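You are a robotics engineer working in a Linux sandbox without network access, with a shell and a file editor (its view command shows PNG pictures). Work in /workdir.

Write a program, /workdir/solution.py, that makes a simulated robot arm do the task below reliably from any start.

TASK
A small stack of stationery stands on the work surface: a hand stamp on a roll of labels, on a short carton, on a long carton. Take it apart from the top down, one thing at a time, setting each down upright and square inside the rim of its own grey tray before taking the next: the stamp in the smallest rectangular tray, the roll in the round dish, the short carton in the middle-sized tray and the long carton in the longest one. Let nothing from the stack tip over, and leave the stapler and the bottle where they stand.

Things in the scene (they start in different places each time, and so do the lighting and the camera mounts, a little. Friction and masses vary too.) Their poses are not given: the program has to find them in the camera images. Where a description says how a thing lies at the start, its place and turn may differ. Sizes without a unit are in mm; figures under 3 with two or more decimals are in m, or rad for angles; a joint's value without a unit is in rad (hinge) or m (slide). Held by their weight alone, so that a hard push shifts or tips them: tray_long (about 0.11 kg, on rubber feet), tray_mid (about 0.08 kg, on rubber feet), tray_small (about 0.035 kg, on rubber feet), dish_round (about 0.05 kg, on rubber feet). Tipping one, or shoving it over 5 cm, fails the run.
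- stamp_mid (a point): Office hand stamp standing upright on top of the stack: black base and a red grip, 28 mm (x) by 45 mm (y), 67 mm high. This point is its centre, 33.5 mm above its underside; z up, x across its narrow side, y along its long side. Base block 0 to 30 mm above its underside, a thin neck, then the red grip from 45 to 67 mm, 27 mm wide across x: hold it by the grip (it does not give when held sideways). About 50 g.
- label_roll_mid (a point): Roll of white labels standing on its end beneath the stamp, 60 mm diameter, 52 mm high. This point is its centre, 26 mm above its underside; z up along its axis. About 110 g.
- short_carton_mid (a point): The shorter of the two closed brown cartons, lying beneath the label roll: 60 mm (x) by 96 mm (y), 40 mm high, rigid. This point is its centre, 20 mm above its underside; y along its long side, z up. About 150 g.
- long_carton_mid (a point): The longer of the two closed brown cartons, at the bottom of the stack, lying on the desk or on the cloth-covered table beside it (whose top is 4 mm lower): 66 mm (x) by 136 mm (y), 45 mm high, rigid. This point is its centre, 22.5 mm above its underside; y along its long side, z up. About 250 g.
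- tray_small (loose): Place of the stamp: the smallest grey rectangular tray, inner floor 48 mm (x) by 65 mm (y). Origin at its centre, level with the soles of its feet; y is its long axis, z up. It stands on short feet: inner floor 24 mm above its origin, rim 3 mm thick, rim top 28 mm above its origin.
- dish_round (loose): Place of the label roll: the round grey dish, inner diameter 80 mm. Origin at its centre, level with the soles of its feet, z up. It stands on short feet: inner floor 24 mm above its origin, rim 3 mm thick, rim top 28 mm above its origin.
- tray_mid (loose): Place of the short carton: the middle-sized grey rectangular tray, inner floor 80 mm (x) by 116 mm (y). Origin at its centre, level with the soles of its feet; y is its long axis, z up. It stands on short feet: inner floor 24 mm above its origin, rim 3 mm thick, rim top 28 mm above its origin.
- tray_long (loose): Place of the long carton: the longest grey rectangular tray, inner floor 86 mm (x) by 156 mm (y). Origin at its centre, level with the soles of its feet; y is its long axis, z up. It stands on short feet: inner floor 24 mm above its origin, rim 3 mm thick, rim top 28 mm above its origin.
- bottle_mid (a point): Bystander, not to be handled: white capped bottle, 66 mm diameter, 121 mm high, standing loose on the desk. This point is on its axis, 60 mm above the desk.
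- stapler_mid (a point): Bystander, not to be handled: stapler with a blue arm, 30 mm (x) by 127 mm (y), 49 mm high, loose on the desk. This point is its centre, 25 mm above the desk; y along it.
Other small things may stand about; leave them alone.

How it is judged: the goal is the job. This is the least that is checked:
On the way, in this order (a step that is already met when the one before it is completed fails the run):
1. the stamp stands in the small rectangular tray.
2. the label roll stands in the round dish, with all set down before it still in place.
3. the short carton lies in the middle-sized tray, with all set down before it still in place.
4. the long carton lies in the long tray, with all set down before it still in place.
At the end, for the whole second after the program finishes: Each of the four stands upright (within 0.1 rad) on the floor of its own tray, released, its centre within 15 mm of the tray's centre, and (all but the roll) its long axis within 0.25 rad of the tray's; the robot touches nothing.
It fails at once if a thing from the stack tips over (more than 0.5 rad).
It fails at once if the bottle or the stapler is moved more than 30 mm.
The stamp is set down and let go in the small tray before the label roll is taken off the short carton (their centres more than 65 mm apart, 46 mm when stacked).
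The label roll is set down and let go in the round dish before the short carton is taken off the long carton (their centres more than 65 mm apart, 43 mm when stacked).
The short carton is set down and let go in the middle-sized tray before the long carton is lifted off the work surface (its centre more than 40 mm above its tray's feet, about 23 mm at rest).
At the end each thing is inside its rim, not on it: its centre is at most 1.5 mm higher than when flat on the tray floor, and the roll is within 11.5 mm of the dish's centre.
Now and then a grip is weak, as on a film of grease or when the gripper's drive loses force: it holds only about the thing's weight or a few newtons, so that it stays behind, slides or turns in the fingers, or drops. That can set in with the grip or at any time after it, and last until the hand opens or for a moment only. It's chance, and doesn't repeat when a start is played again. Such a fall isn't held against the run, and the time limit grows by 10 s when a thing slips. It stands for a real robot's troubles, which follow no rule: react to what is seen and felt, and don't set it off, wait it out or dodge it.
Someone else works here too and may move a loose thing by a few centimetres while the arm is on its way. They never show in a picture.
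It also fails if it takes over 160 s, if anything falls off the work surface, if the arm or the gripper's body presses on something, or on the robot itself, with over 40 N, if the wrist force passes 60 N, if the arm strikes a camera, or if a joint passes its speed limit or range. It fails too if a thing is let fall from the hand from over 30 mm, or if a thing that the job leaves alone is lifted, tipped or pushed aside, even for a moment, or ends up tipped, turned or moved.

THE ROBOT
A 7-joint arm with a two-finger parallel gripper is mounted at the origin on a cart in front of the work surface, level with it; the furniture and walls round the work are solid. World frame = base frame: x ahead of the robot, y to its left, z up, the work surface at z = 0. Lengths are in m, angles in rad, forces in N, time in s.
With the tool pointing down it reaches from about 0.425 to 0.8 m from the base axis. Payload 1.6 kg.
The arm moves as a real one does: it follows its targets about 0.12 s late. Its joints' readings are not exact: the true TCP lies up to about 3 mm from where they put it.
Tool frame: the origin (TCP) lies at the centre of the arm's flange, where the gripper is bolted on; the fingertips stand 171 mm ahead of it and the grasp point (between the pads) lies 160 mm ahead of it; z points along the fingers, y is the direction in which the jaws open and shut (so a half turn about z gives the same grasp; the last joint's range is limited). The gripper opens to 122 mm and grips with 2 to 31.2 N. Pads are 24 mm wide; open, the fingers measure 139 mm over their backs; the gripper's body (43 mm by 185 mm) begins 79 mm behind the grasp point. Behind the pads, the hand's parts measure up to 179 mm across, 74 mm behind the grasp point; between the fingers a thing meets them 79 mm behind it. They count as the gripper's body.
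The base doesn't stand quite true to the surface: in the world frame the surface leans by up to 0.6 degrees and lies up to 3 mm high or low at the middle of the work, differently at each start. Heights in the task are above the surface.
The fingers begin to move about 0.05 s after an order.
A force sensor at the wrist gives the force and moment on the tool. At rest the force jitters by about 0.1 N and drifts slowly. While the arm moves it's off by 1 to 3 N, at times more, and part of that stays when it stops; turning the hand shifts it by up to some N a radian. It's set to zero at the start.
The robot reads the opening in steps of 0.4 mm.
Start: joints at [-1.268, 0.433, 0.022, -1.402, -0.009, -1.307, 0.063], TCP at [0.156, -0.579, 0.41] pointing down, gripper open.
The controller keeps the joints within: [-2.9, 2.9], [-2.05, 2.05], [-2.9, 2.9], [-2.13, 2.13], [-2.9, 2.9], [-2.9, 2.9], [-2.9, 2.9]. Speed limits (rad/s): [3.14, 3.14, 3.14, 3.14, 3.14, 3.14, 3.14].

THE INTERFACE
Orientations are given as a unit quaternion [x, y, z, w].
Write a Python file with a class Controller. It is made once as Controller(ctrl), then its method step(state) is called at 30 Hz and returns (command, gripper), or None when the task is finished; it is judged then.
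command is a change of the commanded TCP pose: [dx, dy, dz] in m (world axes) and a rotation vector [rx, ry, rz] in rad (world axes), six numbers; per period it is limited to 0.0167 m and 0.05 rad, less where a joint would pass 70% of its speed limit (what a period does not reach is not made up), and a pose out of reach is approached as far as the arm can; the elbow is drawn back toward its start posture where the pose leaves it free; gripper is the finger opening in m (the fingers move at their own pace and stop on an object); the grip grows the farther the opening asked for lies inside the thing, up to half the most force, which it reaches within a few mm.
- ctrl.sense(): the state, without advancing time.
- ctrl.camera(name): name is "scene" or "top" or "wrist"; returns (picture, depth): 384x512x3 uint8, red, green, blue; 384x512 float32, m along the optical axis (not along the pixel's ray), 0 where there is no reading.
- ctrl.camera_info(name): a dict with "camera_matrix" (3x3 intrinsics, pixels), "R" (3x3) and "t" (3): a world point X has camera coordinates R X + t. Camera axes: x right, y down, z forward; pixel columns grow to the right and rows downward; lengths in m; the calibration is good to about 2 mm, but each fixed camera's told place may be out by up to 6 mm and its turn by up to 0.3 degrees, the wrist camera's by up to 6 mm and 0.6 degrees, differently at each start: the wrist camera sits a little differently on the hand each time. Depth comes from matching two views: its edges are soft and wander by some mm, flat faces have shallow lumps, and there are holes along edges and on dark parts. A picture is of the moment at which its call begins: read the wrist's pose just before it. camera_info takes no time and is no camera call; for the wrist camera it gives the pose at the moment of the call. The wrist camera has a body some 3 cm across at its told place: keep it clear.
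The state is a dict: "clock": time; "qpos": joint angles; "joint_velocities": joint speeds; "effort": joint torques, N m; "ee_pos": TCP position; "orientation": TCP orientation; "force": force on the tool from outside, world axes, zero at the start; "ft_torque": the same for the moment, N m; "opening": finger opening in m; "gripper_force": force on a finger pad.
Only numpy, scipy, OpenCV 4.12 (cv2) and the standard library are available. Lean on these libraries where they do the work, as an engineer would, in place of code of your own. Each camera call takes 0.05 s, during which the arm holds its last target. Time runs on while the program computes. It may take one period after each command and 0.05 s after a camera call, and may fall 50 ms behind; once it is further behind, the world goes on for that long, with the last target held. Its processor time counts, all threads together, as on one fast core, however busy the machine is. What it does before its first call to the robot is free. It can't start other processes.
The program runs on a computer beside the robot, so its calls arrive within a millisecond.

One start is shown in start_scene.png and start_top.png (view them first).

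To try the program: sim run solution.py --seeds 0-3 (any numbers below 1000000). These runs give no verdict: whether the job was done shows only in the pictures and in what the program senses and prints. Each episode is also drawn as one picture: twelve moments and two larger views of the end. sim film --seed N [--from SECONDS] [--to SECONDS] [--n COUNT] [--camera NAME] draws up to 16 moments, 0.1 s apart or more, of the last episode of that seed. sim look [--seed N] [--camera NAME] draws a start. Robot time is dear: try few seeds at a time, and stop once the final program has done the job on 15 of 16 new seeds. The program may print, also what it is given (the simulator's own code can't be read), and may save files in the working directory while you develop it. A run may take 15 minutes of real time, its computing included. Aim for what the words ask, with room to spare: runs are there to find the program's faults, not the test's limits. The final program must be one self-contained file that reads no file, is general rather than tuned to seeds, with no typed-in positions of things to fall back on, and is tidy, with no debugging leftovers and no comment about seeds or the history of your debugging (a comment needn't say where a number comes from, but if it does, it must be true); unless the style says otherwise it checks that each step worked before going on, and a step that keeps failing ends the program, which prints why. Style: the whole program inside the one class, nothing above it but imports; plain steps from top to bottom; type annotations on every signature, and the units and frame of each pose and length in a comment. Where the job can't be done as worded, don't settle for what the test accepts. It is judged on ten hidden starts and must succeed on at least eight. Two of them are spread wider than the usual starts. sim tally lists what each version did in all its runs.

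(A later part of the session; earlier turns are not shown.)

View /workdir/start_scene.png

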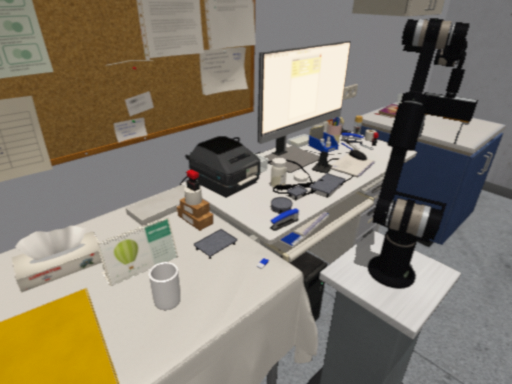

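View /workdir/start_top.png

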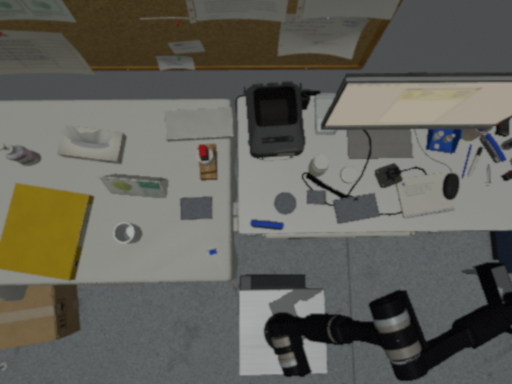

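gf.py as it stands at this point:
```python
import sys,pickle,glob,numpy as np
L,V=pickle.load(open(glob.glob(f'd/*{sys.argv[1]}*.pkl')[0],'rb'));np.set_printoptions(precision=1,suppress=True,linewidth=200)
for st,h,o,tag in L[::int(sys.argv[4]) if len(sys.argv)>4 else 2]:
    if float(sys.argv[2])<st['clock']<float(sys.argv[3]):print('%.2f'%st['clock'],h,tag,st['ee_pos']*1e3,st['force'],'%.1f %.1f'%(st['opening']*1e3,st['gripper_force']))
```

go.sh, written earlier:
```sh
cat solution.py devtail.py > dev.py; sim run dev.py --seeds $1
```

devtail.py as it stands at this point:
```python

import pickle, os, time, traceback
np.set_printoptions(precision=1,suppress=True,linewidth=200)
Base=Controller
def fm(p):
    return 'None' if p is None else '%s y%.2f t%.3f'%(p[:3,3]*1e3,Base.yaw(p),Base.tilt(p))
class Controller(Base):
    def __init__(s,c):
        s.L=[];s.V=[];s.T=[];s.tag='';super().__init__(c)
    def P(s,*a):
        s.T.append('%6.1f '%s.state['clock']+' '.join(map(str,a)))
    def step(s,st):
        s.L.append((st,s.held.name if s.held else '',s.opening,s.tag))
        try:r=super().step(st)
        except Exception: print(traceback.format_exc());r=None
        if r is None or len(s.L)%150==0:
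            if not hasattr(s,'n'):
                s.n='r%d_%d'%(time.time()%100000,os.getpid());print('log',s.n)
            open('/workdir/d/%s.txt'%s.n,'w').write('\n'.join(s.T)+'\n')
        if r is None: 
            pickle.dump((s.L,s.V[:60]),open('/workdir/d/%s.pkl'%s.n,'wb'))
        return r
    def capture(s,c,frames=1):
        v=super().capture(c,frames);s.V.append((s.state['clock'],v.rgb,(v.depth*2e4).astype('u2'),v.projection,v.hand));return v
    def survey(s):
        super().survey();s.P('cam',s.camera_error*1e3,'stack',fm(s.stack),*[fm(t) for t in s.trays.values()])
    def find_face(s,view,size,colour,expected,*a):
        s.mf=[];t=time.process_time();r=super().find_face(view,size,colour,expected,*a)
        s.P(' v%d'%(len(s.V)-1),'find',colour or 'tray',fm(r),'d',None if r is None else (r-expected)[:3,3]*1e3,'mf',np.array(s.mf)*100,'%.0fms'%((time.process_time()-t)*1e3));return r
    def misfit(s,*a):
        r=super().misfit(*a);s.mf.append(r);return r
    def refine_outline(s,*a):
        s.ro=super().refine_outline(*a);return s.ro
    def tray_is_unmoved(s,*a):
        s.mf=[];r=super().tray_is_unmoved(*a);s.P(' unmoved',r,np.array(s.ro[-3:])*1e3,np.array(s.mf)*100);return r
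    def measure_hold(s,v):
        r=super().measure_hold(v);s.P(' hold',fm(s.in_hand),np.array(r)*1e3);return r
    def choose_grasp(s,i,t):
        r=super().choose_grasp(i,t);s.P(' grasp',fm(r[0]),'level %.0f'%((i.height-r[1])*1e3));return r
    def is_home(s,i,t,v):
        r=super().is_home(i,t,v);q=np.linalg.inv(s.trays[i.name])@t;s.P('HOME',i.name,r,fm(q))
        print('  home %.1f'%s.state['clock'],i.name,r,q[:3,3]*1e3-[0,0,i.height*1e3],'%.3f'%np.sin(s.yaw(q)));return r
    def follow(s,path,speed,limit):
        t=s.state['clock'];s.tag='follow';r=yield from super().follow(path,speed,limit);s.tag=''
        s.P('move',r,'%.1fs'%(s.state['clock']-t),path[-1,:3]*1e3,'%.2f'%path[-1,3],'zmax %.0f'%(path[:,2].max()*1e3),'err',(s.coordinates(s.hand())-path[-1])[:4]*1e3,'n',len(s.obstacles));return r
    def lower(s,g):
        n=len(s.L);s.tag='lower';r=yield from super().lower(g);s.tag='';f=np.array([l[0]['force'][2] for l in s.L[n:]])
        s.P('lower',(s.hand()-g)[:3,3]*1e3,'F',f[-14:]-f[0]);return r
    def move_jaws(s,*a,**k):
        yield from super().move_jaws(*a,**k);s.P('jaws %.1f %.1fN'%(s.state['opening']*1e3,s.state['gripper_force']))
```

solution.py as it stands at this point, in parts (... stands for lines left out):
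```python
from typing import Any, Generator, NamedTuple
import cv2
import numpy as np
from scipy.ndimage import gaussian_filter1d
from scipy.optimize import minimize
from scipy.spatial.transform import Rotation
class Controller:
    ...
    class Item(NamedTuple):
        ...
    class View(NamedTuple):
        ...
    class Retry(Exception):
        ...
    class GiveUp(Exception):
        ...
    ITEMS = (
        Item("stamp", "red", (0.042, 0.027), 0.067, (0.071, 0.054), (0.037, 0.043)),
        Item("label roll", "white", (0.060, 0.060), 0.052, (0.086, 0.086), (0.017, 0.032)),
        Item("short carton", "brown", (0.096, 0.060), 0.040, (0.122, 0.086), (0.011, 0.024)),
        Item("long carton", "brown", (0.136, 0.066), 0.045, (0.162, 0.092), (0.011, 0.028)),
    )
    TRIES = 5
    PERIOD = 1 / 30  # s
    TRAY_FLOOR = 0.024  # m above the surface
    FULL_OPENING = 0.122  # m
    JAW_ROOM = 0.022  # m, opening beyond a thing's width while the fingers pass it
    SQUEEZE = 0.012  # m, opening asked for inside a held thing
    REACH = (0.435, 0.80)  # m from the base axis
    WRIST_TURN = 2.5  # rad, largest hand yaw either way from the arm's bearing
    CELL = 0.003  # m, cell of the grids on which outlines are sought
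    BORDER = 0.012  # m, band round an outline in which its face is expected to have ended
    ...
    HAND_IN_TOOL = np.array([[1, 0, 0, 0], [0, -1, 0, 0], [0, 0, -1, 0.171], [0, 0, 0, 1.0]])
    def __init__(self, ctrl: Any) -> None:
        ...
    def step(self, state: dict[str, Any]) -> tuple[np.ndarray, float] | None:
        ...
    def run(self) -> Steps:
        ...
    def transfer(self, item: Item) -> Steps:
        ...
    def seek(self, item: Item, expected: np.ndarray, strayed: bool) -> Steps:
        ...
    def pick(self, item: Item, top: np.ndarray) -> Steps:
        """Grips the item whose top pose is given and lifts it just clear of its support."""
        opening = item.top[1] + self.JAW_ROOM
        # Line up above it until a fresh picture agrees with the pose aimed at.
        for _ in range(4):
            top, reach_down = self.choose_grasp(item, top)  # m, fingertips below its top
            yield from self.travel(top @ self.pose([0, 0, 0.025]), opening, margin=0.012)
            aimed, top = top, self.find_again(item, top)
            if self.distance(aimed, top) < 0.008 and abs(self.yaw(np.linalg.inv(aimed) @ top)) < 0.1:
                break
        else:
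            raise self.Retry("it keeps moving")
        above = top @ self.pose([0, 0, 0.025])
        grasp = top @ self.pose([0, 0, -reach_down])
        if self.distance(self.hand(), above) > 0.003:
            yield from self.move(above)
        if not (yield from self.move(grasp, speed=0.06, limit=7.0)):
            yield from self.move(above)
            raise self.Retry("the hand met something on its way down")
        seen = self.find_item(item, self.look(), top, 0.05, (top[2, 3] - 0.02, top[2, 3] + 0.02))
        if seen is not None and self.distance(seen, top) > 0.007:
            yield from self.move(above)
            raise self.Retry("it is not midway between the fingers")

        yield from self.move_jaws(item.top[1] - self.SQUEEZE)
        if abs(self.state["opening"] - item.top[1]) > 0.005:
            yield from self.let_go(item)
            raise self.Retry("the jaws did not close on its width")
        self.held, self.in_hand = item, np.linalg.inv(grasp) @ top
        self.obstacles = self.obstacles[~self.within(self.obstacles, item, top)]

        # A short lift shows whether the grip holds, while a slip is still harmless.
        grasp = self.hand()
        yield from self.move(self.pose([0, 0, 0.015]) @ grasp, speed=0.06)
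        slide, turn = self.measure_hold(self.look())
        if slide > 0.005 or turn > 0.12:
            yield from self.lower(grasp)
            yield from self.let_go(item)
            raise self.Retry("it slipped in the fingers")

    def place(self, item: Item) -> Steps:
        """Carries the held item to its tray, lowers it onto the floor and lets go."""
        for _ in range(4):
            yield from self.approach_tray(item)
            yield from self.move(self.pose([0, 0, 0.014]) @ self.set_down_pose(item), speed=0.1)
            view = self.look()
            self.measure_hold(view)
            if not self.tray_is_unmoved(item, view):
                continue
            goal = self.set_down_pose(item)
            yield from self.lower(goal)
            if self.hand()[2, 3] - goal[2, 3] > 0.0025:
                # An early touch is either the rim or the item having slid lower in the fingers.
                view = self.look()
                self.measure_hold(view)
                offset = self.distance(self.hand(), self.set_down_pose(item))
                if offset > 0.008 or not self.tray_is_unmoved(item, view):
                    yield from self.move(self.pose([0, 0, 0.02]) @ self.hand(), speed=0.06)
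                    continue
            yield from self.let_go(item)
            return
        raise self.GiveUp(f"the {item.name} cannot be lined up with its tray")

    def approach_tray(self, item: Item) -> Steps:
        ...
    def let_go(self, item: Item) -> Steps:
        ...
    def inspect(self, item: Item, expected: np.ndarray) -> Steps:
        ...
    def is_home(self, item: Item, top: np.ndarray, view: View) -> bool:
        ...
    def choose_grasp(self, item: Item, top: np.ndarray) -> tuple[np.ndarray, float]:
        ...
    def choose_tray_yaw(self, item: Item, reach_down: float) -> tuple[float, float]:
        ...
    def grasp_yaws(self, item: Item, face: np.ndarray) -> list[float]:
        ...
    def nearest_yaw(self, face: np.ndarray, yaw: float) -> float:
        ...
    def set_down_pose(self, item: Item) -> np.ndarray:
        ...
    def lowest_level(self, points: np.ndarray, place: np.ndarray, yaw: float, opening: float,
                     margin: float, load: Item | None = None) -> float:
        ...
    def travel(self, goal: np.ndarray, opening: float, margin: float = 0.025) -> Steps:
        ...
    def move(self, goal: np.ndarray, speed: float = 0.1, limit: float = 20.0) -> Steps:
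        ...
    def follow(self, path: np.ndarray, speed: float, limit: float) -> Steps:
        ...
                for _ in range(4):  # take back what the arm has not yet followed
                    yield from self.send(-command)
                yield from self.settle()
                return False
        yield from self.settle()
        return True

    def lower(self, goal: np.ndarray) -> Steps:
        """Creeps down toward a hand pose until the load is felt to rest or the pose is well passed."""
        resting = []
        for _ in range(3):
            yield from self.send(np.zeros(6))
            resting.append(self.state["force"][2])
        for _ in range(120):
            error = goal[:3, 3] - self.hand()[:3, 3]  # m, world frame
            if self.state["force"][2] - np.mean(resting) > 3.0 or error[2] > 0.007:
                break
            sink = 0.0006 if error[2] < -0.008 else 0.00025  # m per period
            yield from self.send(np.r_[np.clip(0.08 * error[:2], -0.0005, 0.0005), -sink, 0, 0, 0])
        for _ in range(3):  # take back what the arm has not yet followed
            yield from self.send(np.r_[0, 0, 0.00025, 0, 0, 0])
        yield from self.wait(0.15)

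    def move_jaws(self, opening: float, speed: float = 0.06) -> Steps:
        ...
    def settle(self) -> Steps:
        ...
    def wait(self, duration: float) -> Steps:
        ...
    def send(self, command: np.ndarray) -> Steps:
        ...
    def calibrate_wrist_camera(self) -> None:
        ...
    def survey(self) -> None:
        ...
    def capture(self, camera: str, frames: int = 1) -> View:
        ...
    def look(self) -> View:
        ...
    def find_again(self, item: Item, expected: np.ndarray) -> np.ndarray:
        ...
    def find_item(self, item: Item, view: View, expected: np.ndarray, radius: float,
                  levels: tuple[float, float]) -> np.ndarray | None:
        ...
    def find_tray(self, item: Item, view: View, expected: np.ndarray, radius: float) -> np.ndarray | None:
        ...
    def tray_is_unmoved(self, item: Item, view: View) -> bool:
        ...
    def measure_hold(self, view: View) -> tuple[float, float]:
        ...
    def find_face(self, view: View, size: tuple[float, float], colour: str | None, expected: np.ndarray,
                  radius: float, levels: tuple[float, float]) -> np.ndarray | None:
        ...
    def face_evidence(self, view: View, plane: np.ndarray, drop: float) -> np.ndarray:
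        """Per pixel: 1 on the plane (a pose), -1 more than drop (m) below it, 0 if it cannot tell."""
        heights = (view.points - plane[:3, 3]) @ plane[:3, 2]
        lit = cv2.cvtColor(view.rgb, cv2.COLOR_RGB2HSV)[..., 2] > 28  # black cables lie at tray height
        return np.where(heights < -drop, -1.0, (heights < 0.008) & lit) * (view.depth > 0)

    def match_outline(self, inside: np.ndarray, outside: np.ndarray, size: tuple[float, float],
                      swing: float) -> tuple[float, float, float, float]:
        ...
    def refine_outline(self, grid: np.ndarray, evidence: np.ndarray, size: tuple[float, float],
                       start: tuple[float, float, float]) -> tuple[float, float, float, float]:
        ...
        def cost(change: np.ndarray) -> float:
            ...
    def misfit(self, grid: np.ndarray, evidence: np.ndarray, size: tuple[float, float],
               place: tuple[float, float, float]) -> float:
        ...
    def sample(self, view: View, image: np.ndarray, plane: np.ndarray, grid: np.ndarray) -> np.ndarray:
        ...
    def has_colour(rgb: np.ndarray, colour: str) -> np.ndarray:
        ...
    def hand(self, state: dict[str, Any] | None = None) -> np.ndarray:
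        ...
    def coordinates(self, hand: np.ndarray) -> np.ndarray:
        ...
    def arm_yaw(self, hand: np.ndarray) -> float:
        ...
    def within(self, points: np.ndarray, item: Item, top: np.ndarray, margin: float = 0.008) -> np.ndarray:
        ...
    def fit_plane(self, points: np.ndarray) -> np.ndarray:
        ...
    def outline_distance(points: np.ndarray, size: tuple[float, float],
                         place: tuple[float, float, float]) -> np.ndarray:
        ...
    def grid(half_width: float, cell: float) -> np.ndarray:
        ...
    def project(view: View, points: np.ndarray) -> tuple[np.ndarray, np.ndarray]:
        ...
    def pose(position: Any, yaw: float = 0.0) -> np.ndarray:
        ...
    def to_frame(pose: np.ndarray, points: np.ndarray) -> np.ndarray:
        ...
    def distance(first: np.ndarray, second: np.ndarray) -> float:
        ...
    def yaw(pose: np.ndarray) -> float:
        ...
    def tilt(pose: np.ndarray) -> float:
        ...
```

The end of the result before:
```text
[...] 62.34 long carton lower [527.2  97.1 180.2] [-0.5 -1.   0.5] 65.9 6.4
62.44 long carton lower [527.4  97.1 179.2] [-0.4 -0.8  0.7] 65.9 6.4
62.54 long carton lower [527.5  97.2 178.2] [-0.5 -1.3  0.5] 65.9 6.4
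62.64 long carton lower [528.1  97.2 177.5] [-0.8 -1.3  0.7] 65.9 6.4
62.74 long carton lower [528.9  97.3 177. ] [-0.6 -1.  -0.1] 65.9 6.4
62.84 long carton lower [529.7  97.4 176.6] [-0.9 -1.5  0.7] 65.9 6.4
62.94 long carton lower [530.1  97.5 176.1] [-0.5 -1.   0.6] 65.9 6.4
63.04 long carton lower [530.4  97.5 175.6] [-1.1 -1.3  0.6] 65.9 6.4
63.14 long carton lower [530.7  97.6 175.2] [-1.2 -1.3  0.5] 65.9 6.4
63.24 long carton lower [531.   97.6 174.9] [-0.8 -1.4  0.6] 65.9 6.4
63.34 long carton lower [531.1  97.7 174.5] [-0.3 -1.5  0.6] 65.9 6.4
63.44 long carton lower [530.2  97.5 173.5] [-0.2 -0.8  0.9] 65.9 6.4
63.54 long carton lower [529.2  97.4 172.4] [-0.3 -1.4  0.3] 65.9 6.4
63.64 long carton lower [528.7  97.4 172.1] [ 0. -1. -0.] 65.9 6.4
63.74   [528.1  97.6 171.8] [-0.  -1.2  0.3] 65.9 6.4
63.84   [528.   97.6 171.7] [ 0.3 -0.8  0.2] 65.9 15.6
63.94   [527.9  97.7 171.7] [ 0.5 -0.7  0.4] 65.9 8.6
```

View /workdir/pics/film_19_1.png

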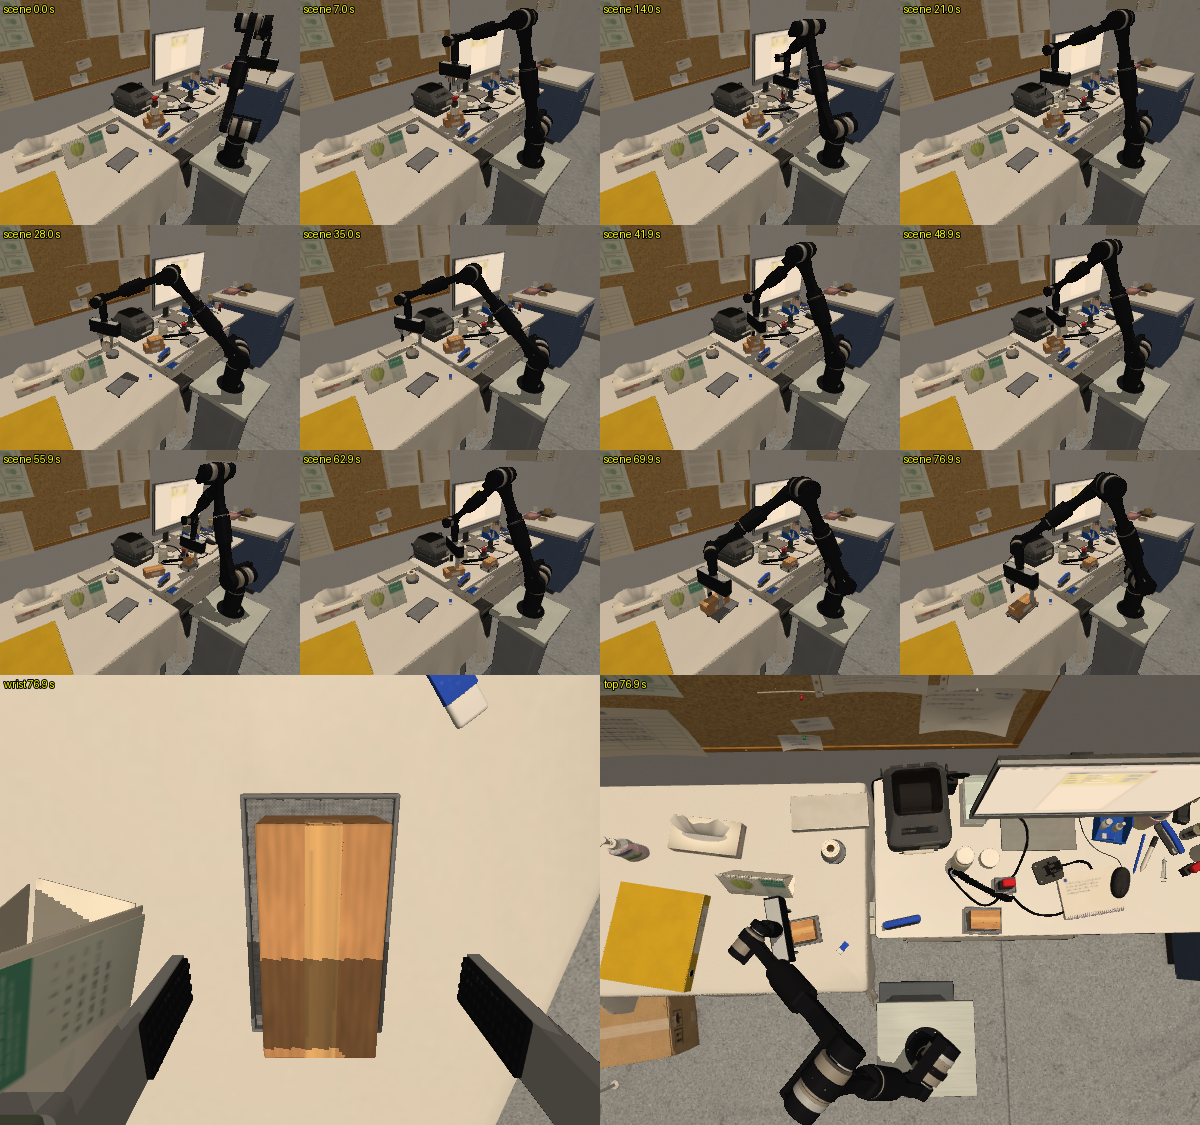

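```bash
cd /workdir; cat > ed.py <<'E'
class Ed:
    def __init__(e,f='solution.py'):e.f=f;e.s=open(f).read()
    def __call__(e,a,b):
        assert e.s.count(a)==1,(a,e.s.count(a)); e.s=e.s.replace(a,b);open(e.f,'w').write(e.s)
E
python3 - <<'E'
from ed import Ed
R=Ed()
R("""        grasp = self.hand()
        yield from self.move(self.pose([0, 0, 0.015]) @ grasp, speed=0.06)""","""        yield from self.move(self.pose([0, 0, 0.015]) @ self.hand(), speed=0.06)""")
R("yield from self.lower(grasp)","yield from self.lower(top @ np.linalg.inv(self.in_hand), beyond=0.0)")
R("yield from self.lower(goal)","yield from self.lower(goal, beyond=0.007)")
R('''goal: np.ndarray) -> Steps:
        """Creeps down toward a hand pose until the load is felt to rest or the pose is well passed."""''','''goal: np.ndarray, beyond: float) -> Steps:
        """Creeps down until the load is felt to rest or the hand is beyond (m) below the goal pose."""''')
R("error[2] > 0.007:","error[2] > beyond:")
R("""        lit = cv2.cvtColor(view.rgb, cv2.COLOR_RGB2HSV)[..., 2] > 28  # black cables lie at tray height
        return np.where(heights < -drop, -1.0, (heights < 0.008) & lit) * (view.depth > 0)
""","""        level = (heights >= -drop) & (heights < 0.008)
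        brightness = cv2.cvtColor(view.rgb, cv2.COLOR_RGB2HSV)[..., 2]
        if level.any():  # black cables reach tray height and would blur a tray's outline
            level &= brightness > 0.33 * np.median(brightness[level])
        return np.where(heights < -drop, -1.0, level) * (view.depth > 0)
""")
R=Ed('devtail.py')
R("def lower(s,g):","def lower(s,g,beyond):");R("super().lower(g)","super().lower(g,beyond)")
R("        try:r=super","        if s.held and st['gripper_force']<14 and s.L[-2][0]['gripper_force']>=14:print('  force drop %.2f'%st['clock'],s.held.name,st['gripper_force'])\n        try:r=super")
R("        print('  home","        if r or abs(q[0,3])<.03:print('  home")
E
rm d/r*; sh go.sh 4-11
```

```text
seed 4: ran (66.73 s, 1.33 s of it while the program computed)
  peaks (forces smoothed over 0.04 s; joint_speed as a share of its limit): {'wrist_N': 6.25, 'joint_speed': 0.41}
  printed:
    log r22454_1594
      home 20.5 stamp True [-1.4 -0.1 -0.9] 0.014
      home 35.5 label roll True [-1.2  0.5 -4.2] 0.000
      home 50.2 short carton True [ 1.  -0.2  1.9] 0.024
      home 65.2 long carton True [ 0.3 -0.  -0.3] 0.017
    Done: all four things were seen standing in their trays.
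seed 5: ran (74.26 s, 1.39 s of it while the program computed)
  peaks (forces smoothed over 0.04 s; joint_speed as a share of its limit): {'wrist_N': 7.17, 'joint_speed': 0.4}
  printed:
    log r22457_1596
      home 19.8 stamp True [-1.2 -0.8 -0.7] -0.002
      home 37.2 label roll True [-0.3 -0.  -3.2] -0.000
      home 55.5 short carton True [-0.4  1.5 -0.1] -0.000
      home 72.7 long carton True [ 0.4 -0.7 -2.3] 0.009
    Done: all four things were seen standing in their trays.
seed 6: ran (72.17 s, 1.1 s of it while the program computed)
  peaks (forces smoothed over 0.04 s; joint_speed as a share of its limit): {'wrist_N': 6.3, 'joint_speed': 0.4}
  printed:
    log r22457_1598
      home 23.0 stamp True [-1.4 -0.2 -0.6] -0.033
      home 40.8 label roll True [ 0.5  0.6 -4.2] 0.000
      home 56.4 short carton True [-0.2  1.  -0. ] -0.004
      home 70.7 long carton True [-0.1  1.  -0.1] 0.001
    Done: all four things were seen standing in their trays.
seed 7: ran (79.06 s, 1.61 s of it while the program computed)
  peaks (forces smoothed over 0.04 s; joint_speed as a share of its limit): {'wrist_N': 6.41, 'joint_speed': 0.41}
  printed:
    log r22458_1599
    13.8 s, stamp: it slipped in the fingers.
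      home 28.1 stamp True [-0.5 -0.  -0.6] 0.010
      home 43.3 label roll True [-0.3  0.8 -4. ] 0.000
      home 57.9 short carton True [-0.1  0.7  0.3] -0.001
      force drop 63.81 long carton 0.0
    63.8 s, long carton: it was lost from the fingers.
      home 77.5 long carton True [0.2 0.8 1.6] 0.008
    Done: all four things were seen standing in their trays.
seed 8: ran (68.11 s, 1.66 s of it while the program computed)
  peaks (forces smoothed over 0.04 s; joint_speed as a share of its limit): {'wrist_N': 5.77, 'joint_speed': 0.41}; upsets: ['tray_small was moved 16 mm at 13.0 s']
  printed:
    log r22591_1636
      home 21.3 stamp True [-1.  -1.6 -0.8] 0.007
      home 36.4 label roll True [-0.8 -0.4 -4.2] -0.000
      home 51.2 short carton True [-0.8  0.5  0. ] 0.002
      home 66.5 long carton True [ 1.3 -0.8 -0.8] 0.014
    Done: all four things were seen standing in their trays.
seed 9: ran (72.1 s, 1.38 s of it while the program computed)
  peaks (forces smoothed over 0.04 s; joint_speed as a share of its limit): {'wrist_N': 7.27, 'joint_speed': 0.3}; upsets: ['tray_small was moved 22 mm at 13.0 s']
  printed:
    log r22597_1644
      home 21.6 stamp True [-1.6  0.2 -0.9] -0.001
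      home 39.2 label roll True [-0.1 -0.  -4.3] -0.000
      home 55.3 short carton True [0.8 0.2 0.1] -0.009
      home 70.6 long carton True [ 1.3  0.6 -0.7] -0.023
    Done: all four things were seen standing in their trays.
seed 10: ran (68.75 s, 1.55 s of it while the program computed)
  peaks (forces smoothed over 0.04 s; joint_speed as a share of its limit): {'wrist_N': 6.25, 'joint_speed': 0.41}
  printed:
    log r22601_1654
      home 19.9 stamp True [-2.7 -0.3 -0.7] 0.012
      home 35.5 label roll True [ 1.3  0.3 -4.2] 0.000
      home 51.9 short carton True [0.4 0.4 0.2] 0.019
      home 67.2 long carton True [1.2 1.  0.3] 0.003
    Done: all four things were seen standing in their trays.
seed 11: ran (68.98 s, 1.54 s of it while the program computed)
  peaks (forces smoothed over 0.04 s; joint_speed as a share of its limit): {'wrist_N': 8.87, 'joint_speed': 0.44}
  printed:
    log r22645_1668
      home 18.8 stamp True [ 0.1 -1.  -0.7] 0.012
      force drop 25.87 label roll 9.175182580947876
      home 35.2 label roll True [ 0.3 -0.6 -4.4] 0.000
      home 50.9 short carton True [0.8 0.1 0.1] 0.011
      home 67.5 long carton True [ 0.3 -0.3 -0.2] 0.014
    Done: all four things were seen standing in their trays.
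seed 4 drawn, picture: /workdir/pics/film_27_4.png
seed 5 drawn, picture: /workdir/pics/film_27_5.png
seed 6 drawn, picture: /workdir/pics/film_27_6.png
seed 7 drawn, picture: /workdir/pics/film_27_7.png
seed 8 drawn, picture: /workdir/pics/film_27_8.png
seed 9 drawn, picture: /workdir/pics/film_27_9.png
seed 10 drawn, picture: /workdir/pics/film_27_10.png
seed 11 drawn, picture: /workdir/pics/film_27_11.png
8 run
```

```bash
cd /workdir; awk '($1>9 && $1<16)||($1>59&&$1<72)' d/*1599.txt; python3 gf.py 1599 62.8 64.3 1; echo; awk '($1>24 && $1<31)' d/*1668.txt;python3 gf.py 1668 25.5 28 3; grep -h "lower\|level" d/r*.txt | cut -c1-150; grep -h HOME d/r*.txt | awk '{print $NF}' | sort | tail -3; awk '$1>48&&$1<51' d/*1594.txt
```

```text
   9.6 jaws 26.6 7.0N
  10.5 move True 1.0s [540.2  32.5 190.5] 1.13 zmax 191 err [0.6 0.1 0.2 0.1] n 15971
  10.5  v5 find red [540.7  34.1 215.5] y1.09 t0.047 d [ 0.   1.5 -5.2] mf [1.1] 64ms
  10.5  hold [ 1.4  0.6 24.8] y0.00 t0.002 [5.2 2.2]
  11.9 lower [-0.1  0.1  1.2] F [-0.2  0.  -0.1 -0.   1.6  2.6  3.5  4.8  5.7  5.8  5.9  6.2  6.3  6.4]
  12.8 jaws 49.0 0.0N
  13.8 move True 1.0s [537.   30.6 233.3] 1.13 zmax 233 err [1.  0.1 0.6 0.2] n 16074
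  14.7 move True 0.9s [539.8  30.4 264.1] 1.13 zmax 264 err [-0.   0.5  0.4  0.9] n 16074
  14.7  v6 find red [539.2  32.2 204.1] y1.15 t0.014 d [-0.7  1.8  0. ] mf [0.7] 67ms
  14.7 HOME stamp False [356.9  34.1 180.1] y-0.29 t0.000
  14.7  grasp [539.2  32.2 204.1] y1.15 t0.000 level 37
  15.7 move True 1.1s [539.2  32.2 229.1] 1.15 zmax 265 err [ 0.4 -0.7  0.3 -0.9] n 16544
  15.7  v8 find red [539.3  33.1 204.2] y1.14 t0.021 d [0.1 0.8 0.1] mf [2.3] 59ms
  60.0 move True 2.1s [537.5  27.2 106.1] 1.33 zmax 106 err [-0.  -0.7  0.2 -1.3] n 18653
  60.0  v28 find brown [538.5  34.2  46.1] y1.32 t0.001 d [1.1 7.  0. ] mf [0.] 78ms
  60.0  grasp [538.5  34.2  46.1] y1.32 t0.000 level 28
  61.0 move True 1.0s [538.5  34.2  71.1] 1.32 zmax 106 err [ 0.4  0.6 -0.   0.8] n 18938
  61.0  v29 find brown [538.8  34.9  46.4] y1.32 t0.001 d [0.3 0.7 0.3] mf [0.] 119ms
  62.3 move True 1.3s [538.8  34.9  29.4] 1.32 zmax 71 err [-0.2  0.2 -0.   0.3] n 18956
  62.3  v30 find brown [538.8  35.   46.7] y1.32 t0.000 d [-0.1  0.1  0.3] mf [0.] 91ms
  63.0 jaws 65.9 10.7N
  64.9 move True 1.1s [540.2  34.9 122.3] 1.33 zmax 122 err [-2.3  0.  -1.3 -0.8] n 18612
  64.9  v31 find brown [535.2  34.1  46.1] y1.33 t0.001 d [ -4.9  -0.8 -16.3] mf [0.] 93ms
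  64.9 HOME long carton False [-299.6 -205.8   22.1] y-0.11 t0.000
  64.9  grasp [535.2  34.1  46.1] y1.33 t0.000 level 11
  66.1 move True 1.2s [535.2  34.1  71.1] 1.33 zmax 121 err [ 0.8  0.1  0.6 -0.2] n 18991
  66.1  v33 find brown [535.3  34.6  46.4] y1.33 t0.001 d [0.  0.5 0.3] mf [0.] 91ms
  67.7 move True 1.6s [535.3  34.6  12.4] 1.33 zmax 72 err [-0.1  0.1 -0.3  0.2] n 19009
  67.7  v34 find brown [535.3  34.9  46.8] y1.33 t0.000 d [0.1 0.3 0.4] mf [0.] 100ms
  68.4 jaws 65.9 15.6N
  69.4 move True 1.0s [535.5  34.8  27.1] 1.33 zmax 27 err [-0.8 -0.  -0.4  1.3] n 18641
  69.4  v35 find brown [534.5  35.   61.3] y1.33 t0.002 d [-0.3  0.2  0.7] mf [0.8] 91ms
  69.4  hold [ 0.1  0.4 34.7] y0.00 t0.000 [0.7 0.1]
62.81   [538.8  35.1 200.2] [-0.6 -0.3 -0.9] 65.9 15.6
62.84   [538.8  35.1 200.2] [-0.7 -0.4 -0.3] 65.9 15.6
62.88   [538.8  35.1 200.2] [-0.6 -0.4 -0.5] 65.9 15.6
62.91   [538.8  35.1 200.2] [-0.8 -0.5 -0.1] 65.9 15.6
62.94   [538.8  35.1 200.2] [-0.8 -0.3 -0.1] 65.9 13.6
62.98   [538.8  35.1 200.2] [-1.  -0.4  0.1] 65.9 10.7
63.01 long carton follow [538.8  35.1 200.2] [-0.8 -0.5 -0.2] 65.9 10.0
63.04 long carton follow [538.8  35.1 200.2] [-0.9 -0.4  0.2] 65.9 9.9
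63.08 long carton follow [538.8  35.1 200.2] [-0.9 -0.4 -0.3] 65.9 9.9
63.11 long carton follow [538.9  35.2 200.2] [-0.7 -0.4 -0. ] 65.9 9.9
63.14 long carton follow [538.9  35.1 200.2] [-0.5 -0.5 -0.4] 65.9 9.9
63.17 long carton follow [538.9  35.2 200.2] [-0.2 -0.4 -0.3] 65.9 9.9
63.21 long carton follow [538.7  35.1 200.3] [ 0.3 -0.8 -0.6] 65.9 9.9
63.24 long carton follow [538.5  35.2 200.3] [-0.  -0.9 -1. ] 65.9 9.9
63.27 long carton follow [538.2  35.2 200.4] [-0.6 -0.1 -0.2] 65.9 9.9
63.31 long carton follow [537.8  35.1 200.4] [ 0.3 -0.2 -0.8] 65.9 9.9
63.34 long carton follow [536.9  35.  200.8] [-0.3  0.  -1.1] 65.9 9.9
63.38 long carton follow [536.2  34.9 201.8] [-1.  -0.2 -1.6] 65.9 9.9
63.41 long carton follow [536.   34.8 203.4] [-1.1 -0.7 -0.8] 65.9 9.9
63.44 long carton follow [536.   34.8 205.4] [-1.8 -0.3 -0.9] 65.9 9.9
63.48 long carton follow [536.1  34.9 207.3] [-1.5 -0.5 -0.7] 65.9 9.9
63.51 long carton follow [536.1  35.  209. ] [-1.4 -0.3 -0.8] 65.9 9.9
63.54 long carton follow [536.2  34.9 210.4] [-1.9 -0.9 -1.2] 65.9 9.9
63.58 long carton follow [536.2  34.9 211.3] [-2.1 -0.1 -1.3] 65.5 9.9
63.61 long carton follow [536.4  35.  211.9] [-1.9 -0.  -1.2] 65.5 9.9
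63.64 long carton follow [536.7  35.  212.5] [-2.3 -0.4 -1.1] 65.5 9.9
63.67 long carton follow [536.9  35.  213.1] [-2.  -0.2 -1.2] 65.2 9.9
63.71 long carton follow [537.1  35.  213.4] [-1.5 -0.  -1.1] 65.2 9.9
63.74 long carton follow [537.2  35.  213.8] [-1.5 -0.2 -0.7] 64.8 9.9
63.77 long carton follow [537.6  35.  214.8] [-1.2  1.7 15.2] 62.3 14.2
63.81 long carton follow [539.4  34.9 216.3] [-0.7  0.3  1.3] 58.0 0.0
63.84  follow [540.5  35.1 216.6] [-0.  -0.4  0.7] 56.2 0.0
63.88  follow [540.3  35.2 216.4] [ 0.1 -0.2 -0.3] 56.2 0.3
63.91  follow [540.   35.3 216.6] [-1.3  0.5 -0.1] 59.8 0.0
63.94  follow [539.7  35.2 216.4] [-1.7  0.1 -0. ] 64.8 0.0
63.98  follow [539.5  35.1 216.2] [-1.1 -0.4 -0.6] 70.6 0.0
64.01  follow [539.4  35.1 216.5] [-1.  -0.4 -0.1] 76.7 0.0
64.04  follow [539.2  35.1 216.8] [-0.7 -0.4 -0.3] 83.2 0.0
64.08  follow [539.   35.2 217.4] [ 0.  -0.4 -0.9] 89.3 0.0
64.11  follow [538.5  35.1 218.7] [-0.6 -0.4 -0.6] 96.1 0.0
64.14  follow [538.   35.  220.9] [-1.  -0.8 -1.4] 102.6 0.0
64.17  follow [537.7  34.9 224.3] [ 0.2 -0.6 -1.5] 109.1 0.0
64.21  follow [537.5  34.9 228.8] [-1.  -0.6 -2.4] 115.2 0.0
64.24  follow [537.4  35.  234.4] [-1.7 -0.3 -1.3] 118.4 0.0
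64.28  follow [537.6  35.1 240.7] [-1.3 -0.2 -1.2] 120.2 0.0

  24.4 jaws 59.8 15.6N
  25.3 move True 0.8s [446.9 -61.1 113.5] -0.04 zmax 114 err [ 1.4 -0.1  0.4  0. ] n 16666
  25.3  v12 find white [449.9 -61.1 149.7] y-0.04 t0.013 d [1.6 0.1 0.8] mf [0.] 40ms
  25.3  hold [ 1.6  0.2 35.8] y0.00 t0.001 [0.8 0.6]
  29.2 move True 3.9s [384.9 398.4  90.2] 0.00 zmax 126 err [ 0.4 -0.4  0.4 -1. ] n 16696
  29.2  v13 find white [387.1 397.9 122.6] y-0.00 t0.015 d [ 0.3 -0.3 -3.8] mf [0.1] 44ms
  29.2  hold [ 1.9 -0.1 32. ] y0.00 t0.001 [3.8 1.2]
  29.2  v13 find tray [424.7 400.7  16.2] y0.00 t0.017 d [ 4.8  2.3 -7.8] mf [3.] 40ms
  30.5 move True 1.3s [422.9 400.8  50.2] 0.00 zmax 91 err [-0.7  0.4  0.4  1.2] n 17317
  30.5  v14 find white [423.9 401.3  82.6] y0.00 t0.013 d [-0.1  0.2 -0. ] mf [0.5] 40ms
  30.5  hold [ 1.7  0.1 32. ] y0.00 t0.000 [0.  0.5]
  30.5  unmoved True [0.4 0.3 0. ] [0.6]
25.57 label roll follow [448.2 -61.2 285.9] [ 0.3  0.1 -1. ] 59.8 15.6
25.67 label roll follow [447.9 -60.8 288. ] [ 0.2  0.6 -1.3] 59.8 15.6
25.77 label roll follow [446.5 -59.2 291.6] [ 1.1  0.2 -1.2] 59.8 15.6
25.87 label roll follow [445.  -48.4 296.2] [-0.9 -0.1 -0.2] 59.8 9.2
25.97 label roll follow [445.8 -28.4 298.7] [-0.4 -0.1 -1.1] 59.8 7.8
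26.07 label roll follow [443.6  -6.4 297.5] [ 0.4  0.9 -1.8] 59.8 15.6
26.17 label roll follow [440.4  13.5 293.1] [1.2 0.9 0. ] 59.8 15.6
26.27 label roll follow [437.5  29.5 287.4] [ 0.3 -1.8 -1.4] 59.8 15.6
26.37 label roll follow [434.9  46.  278.6] [-0.1 -0.7 -1.3] 59.8 15.6
26.47 label roll follow [432.6  62.7 271.9] [ 0.1 -0.2  1. ] 59.8 15.6
26.57 label roll follow [430.4  79.4 268.4] [ 0.6 -0.1 -0.4] 59.8 15.6
26.67 label roll follow [427.8  97.7 266.8] [ 0.7 -0.8 -0.1] 59.8 15.6
26.77 label roll follow [423.7 117.8 264.7] [ 1.   1.4 -0.2] 59.8 15.6
26.87 label roll follow [419.8 136.8 261.9] [ 0.1  0.4 -0.6] 59.8 15.6
26.97 label roll follow [417.3 156.  258.6] [ 0.7  0.9 -1.3] 59.8 15.6
27.07 label roll follow [415.  174.3 252.9] [ 0.5 -1.1 -0.2] 59.8 15.6
27.17 label roll follow [412.8 191.2 244.4] [ 0.7  0.7 -0.6] 59.8 15.6
27.27 label roll follow [410.7 207.1 234.1] [ 0.9  0.3 -1.5] 59.8 15.6
27.37 label roll follow [408.7 223.  225.2] [ 0.3 -1.2 -2.1] 59.8 15.6
27.47 label roll follow [406.3 240.8 219.9] [-0.4  0.4 -1.7] 59.8 15.6
27.57 label roll follow [404.  260.  218.2] [-0.2 -0.6 -3. ] 59.8 15.6
27.67 label roll follow [401.3 279.2 219.4] [-0.2 -0.8 -1.3] 59.8 15.6
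27.77 label roll follow [398.7 297.3 223.6] [0.  0.5 0.6] 59.8 15.6
27.87 label roll follow [396.6 315.2 229.1] [1.9 0.6 0.6] 59.8 15.6
27.97 label roll follow [394.1 333.4 234. ] [-0.5  0.4 -1.6] 59.8 15.6
   5.5  grasp [536.4  67.6 205. ] y1.16 t0.000 level 37
  17.9 lower [-0.6 -0.9 -0.5] F [0.2 0.2 0.1 0.3 1.9 3.1 4.6 5.9 6.7 6.8 6.5 6.2 5.9 5.7]
  22.8  grasp [534.7  68.  138.4] y1.16 t0.000 level 17
  33.0 lower [-0.  -0.3 -4.1] F [ 0.2  0.  -0.2  0.3  1.7  2.7  3.9  4.8  5.3  5.5  5.4  5.8  5.9  6.2]
  37.1  grasp [535.7  74.6  86.9] y1.37 t0.000 level 20
  47.8 lower [0.1 0.2 0.3] F [-0.1 -0.   0.1  1.1  1.8  2.7  3.7  4.6  5.1  5.4  5.5  5.5  5.6  5.7]
  52.8  grasp [534.6  68.4  47. ] y1.38 t0.000 level 28
  62.8 lower [-0.4 -0.1  0.3] F [0.1 0.2 1.7 1.6 2.8 2.8 4.  4.5 5.  5.  4.9 4.9 5.1 5.1]
   6.0  grasp [519.2 312.1 200.4] y-0.55 t0.000 level 37
  17.2 lower [-0.5 -1.1 -0.6] F [0.4 0.5 0.5 0.1 1.8 2.8 4.2 4.5 5.6 5.2 5.2 4.6 4.8 4.3]
  22.1  grasp [514.1 312.1 133.9] y2.59 t0.000 level 17
  34.7 lower [ 0.  -0.1 -2.9] F [0.2 0.  0.1 0.8 1.3 2.4 3.5 4.6 5.4 5.7 6.  6.2 6.4 6.8]
  40.2  grasp [519.2 313.6  82.4] y0.00 t0.000 level 11
  53.0 lower [1.7 0.1 0.3] F [-0.3 -0.4 -0.2 -0.   1.3  2.1  3.4  4.5  5.1  5.3  5.5  5.3  5.3  5.5]
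  58.2  grasp [514.  313.3  42.3] y-0.11 t0.000 level 11
  70.3 lower [-0.3 -0.2  0.3] F [-0.   0.3  0.8  1.5  2.1  2.8  3.7  4.4  4.7  5.   4.8  4.9  4.6  4.7]
   6.1  grasp [619.1 321.1 201. ] y1.08 t0.000 level 37
  20.4 lower [ 0.2 -0.5 -0.3] F [0.1 0.4 1.4 1.3 1.6 2.8 3.6 4.3 4.7 4.5 4.5 4.4 4.4 4.3]
  26.5  grasp [616.8 320.  134.4] y1.08 t0.000 level 17
  38.3 lower [ 0.2  0.7 -4. ] F [-0.2 -0.3  0.2  0.1  1.1  1.8  3.   3.5  4.2  4.1  4.4  4.6  4.7  4.7]
  43.6  grasp [618.4 325.1  82.7] y0.89 t0.000 level 24
  53.9 lower [-0.2 -0.1  0.6] F [0.7 0.5 1.2 0.9 1.7 2.4 3.7 4.5 5.2 5.3 5.3 5.2 5.1 5.2]
  58.8  grasp [616.8 324.9  42.8] y0.89 t0.000 level 11
  68.3 lower [-0.8 -0.7  0.7] F [0.2 0.8 0.7 0.5 0.6 1.9 3.1 5.2 5.8 5.9 5.6 5.4 5.1 5.3]
   5.0  grasp [539.8  30.4 204.1] y1.18 t0.000 level 37
  11.9 lower [-0.1  0.1  1.2] F [-0.2  0.  -0.1 -0.   1.6  2.6  3.5  4.8  5.7  5.8  5.9  6.2  6.3  6.4]
  14.7  grasp [539.2  32.2 204.1] y1.15 t0.000 level 37
  25.5 lower [0.6 0.5 0.2] F [ 0.  -0.   0.2  0.9  1.5  2.5  3.   4.1  4.2  4.5  4.5  4.5  4.4  4.6]
  30.2  grasp [538.7  32.1 137.6] y1.18 t0.000 level 17
  40.8 lower [-0.4  0.9 -3.7] F [0.  0.9 1.5 2.1 2.2 2.8 3.6 4.5 4.9 5.3 5.4 5.7 6.  5.9]
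  45.4  grasp [537.5  27.2  86.1] y1.33 t0.000 level 11
  55.5 lower [0.2 0.1 2. ] F [-0.5 -0.3  0.7  1.   2.1  2.8  4.3  5.1  6.   5.9  5.9  6.2  6.2  6.3]
  60.0  grasp [538.5  34.2  46.1] y1.32 t0.000 level 28
  64.9  grasp [535.2  34.1  46.1] y1.33 t0.000 level 11
  75.0 lower [-0.6 -0.7  0.9] F [-0.2 -0.  -0.1 -0.2 -0.   2.1  2.9  3.1  3.8  3.6  3.6  3.4  3.4  3.3]
   5.6  grasp [541.2  14.5 203.1] y0.96 t0.000 level 37
  18.7 lower [ 0.1 -0.1 -0.2] F [-0.   0.   0.2 -0.   1.5  2.8  4.1  5.3  6.   6.   5.8  5.8  5.6  5.5]
  23.1  grasp [540.   16.5 136.6] y0.96 t0.000 level 17
  33.9 lower [ 0.2 -0.2 -4.1] F [-0.1  0.9  0.6  1.4  1.7  2.6  3.1  3.7  4.2  4.3  4.4  4.4  4.5  4.6]
  38.8  grasp [540.3  17.6  85.1] y1.09 t0.000 level 11
  48.8 lower [-0.7 -0.6  0.5] F [0.  0.3 0.1 0.1 0.9 2.7 3.6 4.7 5.  5.3 4.9 5.  4.7 5. ]
  53.4  grasp [541.5  20.4  45.1] y1.19 t0.000 level 28
  64.1 lower [-0.  -0.1 -1.6] F [-0.  -0.   0.2  0.9  2.   2.9  3.9  4.9  5.4  5.4  5.5  5.5  5.5  5.9]
   6.0  grasp [503.3 250.4 197. ] y-0.20 t0.000 level 37
  19.0 lower [ 0.3  0.1 -1. ] F [0.  0.2 0.  0.2 1.1 2.  3.  3.8 4.4 4.9 5.2 5.3 5.8 6. ]
  24.6  grasp [501.2 249.5 130.4] y-0.20 t0.000 level 17
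  36.7 lower [ 0.1 -0.1 -4.7] F [0.  0.1 0.1 0.9 1.6 2.4 3.3 3.9 4.4 4.5 4.9 5.  5.3 5.6]
  42.5  grasp [499.8 250.2  78.9] y0.06 t0.000 level 11
  52.8 lower [ 0.2  0.  -0.2] F [0.3 0.1 0.  0.8 1.7 2.5 3.8 5.  5.9 6.3 6.5 6.7 6.6 6.7]
  57.6  grasp [491.9 252.9  39. ] y-0.07 t0.000 level 17
  68.2 lower [-0.2 -0.  -0.3] F [ 0.   0.1 -0.1  0.7  1.4  2.1  3.   3.7  4.   3.6  3.6  3.7  4.3  4.7]
   5.4  grasp [544.1  -6.6 204.5] y1.03 t0.000 level 37
  17.4 lower [ 1.   0.6 -7.4] F [0.8 0.7 0.6 0.9 0.8 1.  1.1 1.2 1.  0.8 0.4 0.3 0.3 0.4]
  22.4  grasp [540.   -6.1 138.1] y1.03 t0.000 level 17
  33.0 lower [-0.2  0.4 -4.1] F [-0.5  0.7  0.9  1.9  2.2  2.9  3.7  4.3  4.6  4.8  4.9  5.1  5.   5.1]
  37.8  grasp [540.1  -4.   86.5] y0.79 t0.000 level 11
  49.5 lower [-0.3  0.2  0.5] F [ 0.   0.2 -0.1  0.9  1.5  1.8  3.1  3.6  4.3  4.4  4.2  4.2  4.2  4.1]
  54.5  grasp [543.8   1.8  46.5] y0.84 t0.000 level 11
  64.8 lower [ 0.1 -0.1  0.9] F [-0.  -0.1  0.2  0.4  1.   1.8  3.5  3.9  4.8  4.6  4.5  4.5  4.2  4.1]
   4.9  grasp [446.9 -61.1 200.4] y-0.04 t0.000 level 37
  16.2 lower [ 0.  -0.1 -0.4] F [0.2 0.1 0.3 0.6 1.5 2.7 3.3 4.4 5.  5.6 6.  6.5 6.8 7. ]
  21.2  grasp [447.6 -61.5 134. ] y-0.04 t0.000 level 17
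  32.7 lower [ 0.1 -0.2 -4. ] F [ 0.2 -0.1 -0.2  0.8  1.3  2.2  3.   3.6  4.1  3.9  4.1  4.   4.1  4.1]
  37.8  grasp [442.7 -60.3  82.5] y-0.00 t0.000 level 11
  48.5 lower [-0.9  0.4  0.4] F [-0.1 -0.1  0.   0.2  1.   2.3  4.3  5.3  6.1  6.2  6.1  6.1  5.9  6. ]
  53.5  grasp [444.8 -60.2  42.5] y0.08 t0.000 level 11
  65.1 lower [-0.9 -0.3  0.4] F [-0.1  0.1  0.5  1.4  1.7  2.6  3.3  3.8  4.5  4.4  4.7  4.6  4.8  5. ]
t0.000
t0.000
t0.000
  48.6 jaws 82.1 0.0N
  49.7 move True 1.0s [ 526.9 -211.2   97.9] 1.47 zmax 98 err [-0.8 -0.5  0.9 -1. ] n 17372
  50.2 jaws 122.0 0.0N
  50.2  v22 find brown [ 526.7 -210.8   66.9] y1.48 t0.015 d [0.2 0.1 0.3] mf [0.] 74ms
  50.2  v22 find tray [ 526.4 -211.8   25. ] y1.45 t0.026 d [-0.2 -0.8 -1.6] mf [6.5 5.7] 121ms
  50.2 HOME short carton True [ 1.  -0.2 41.9] y0.02 t0.000
```

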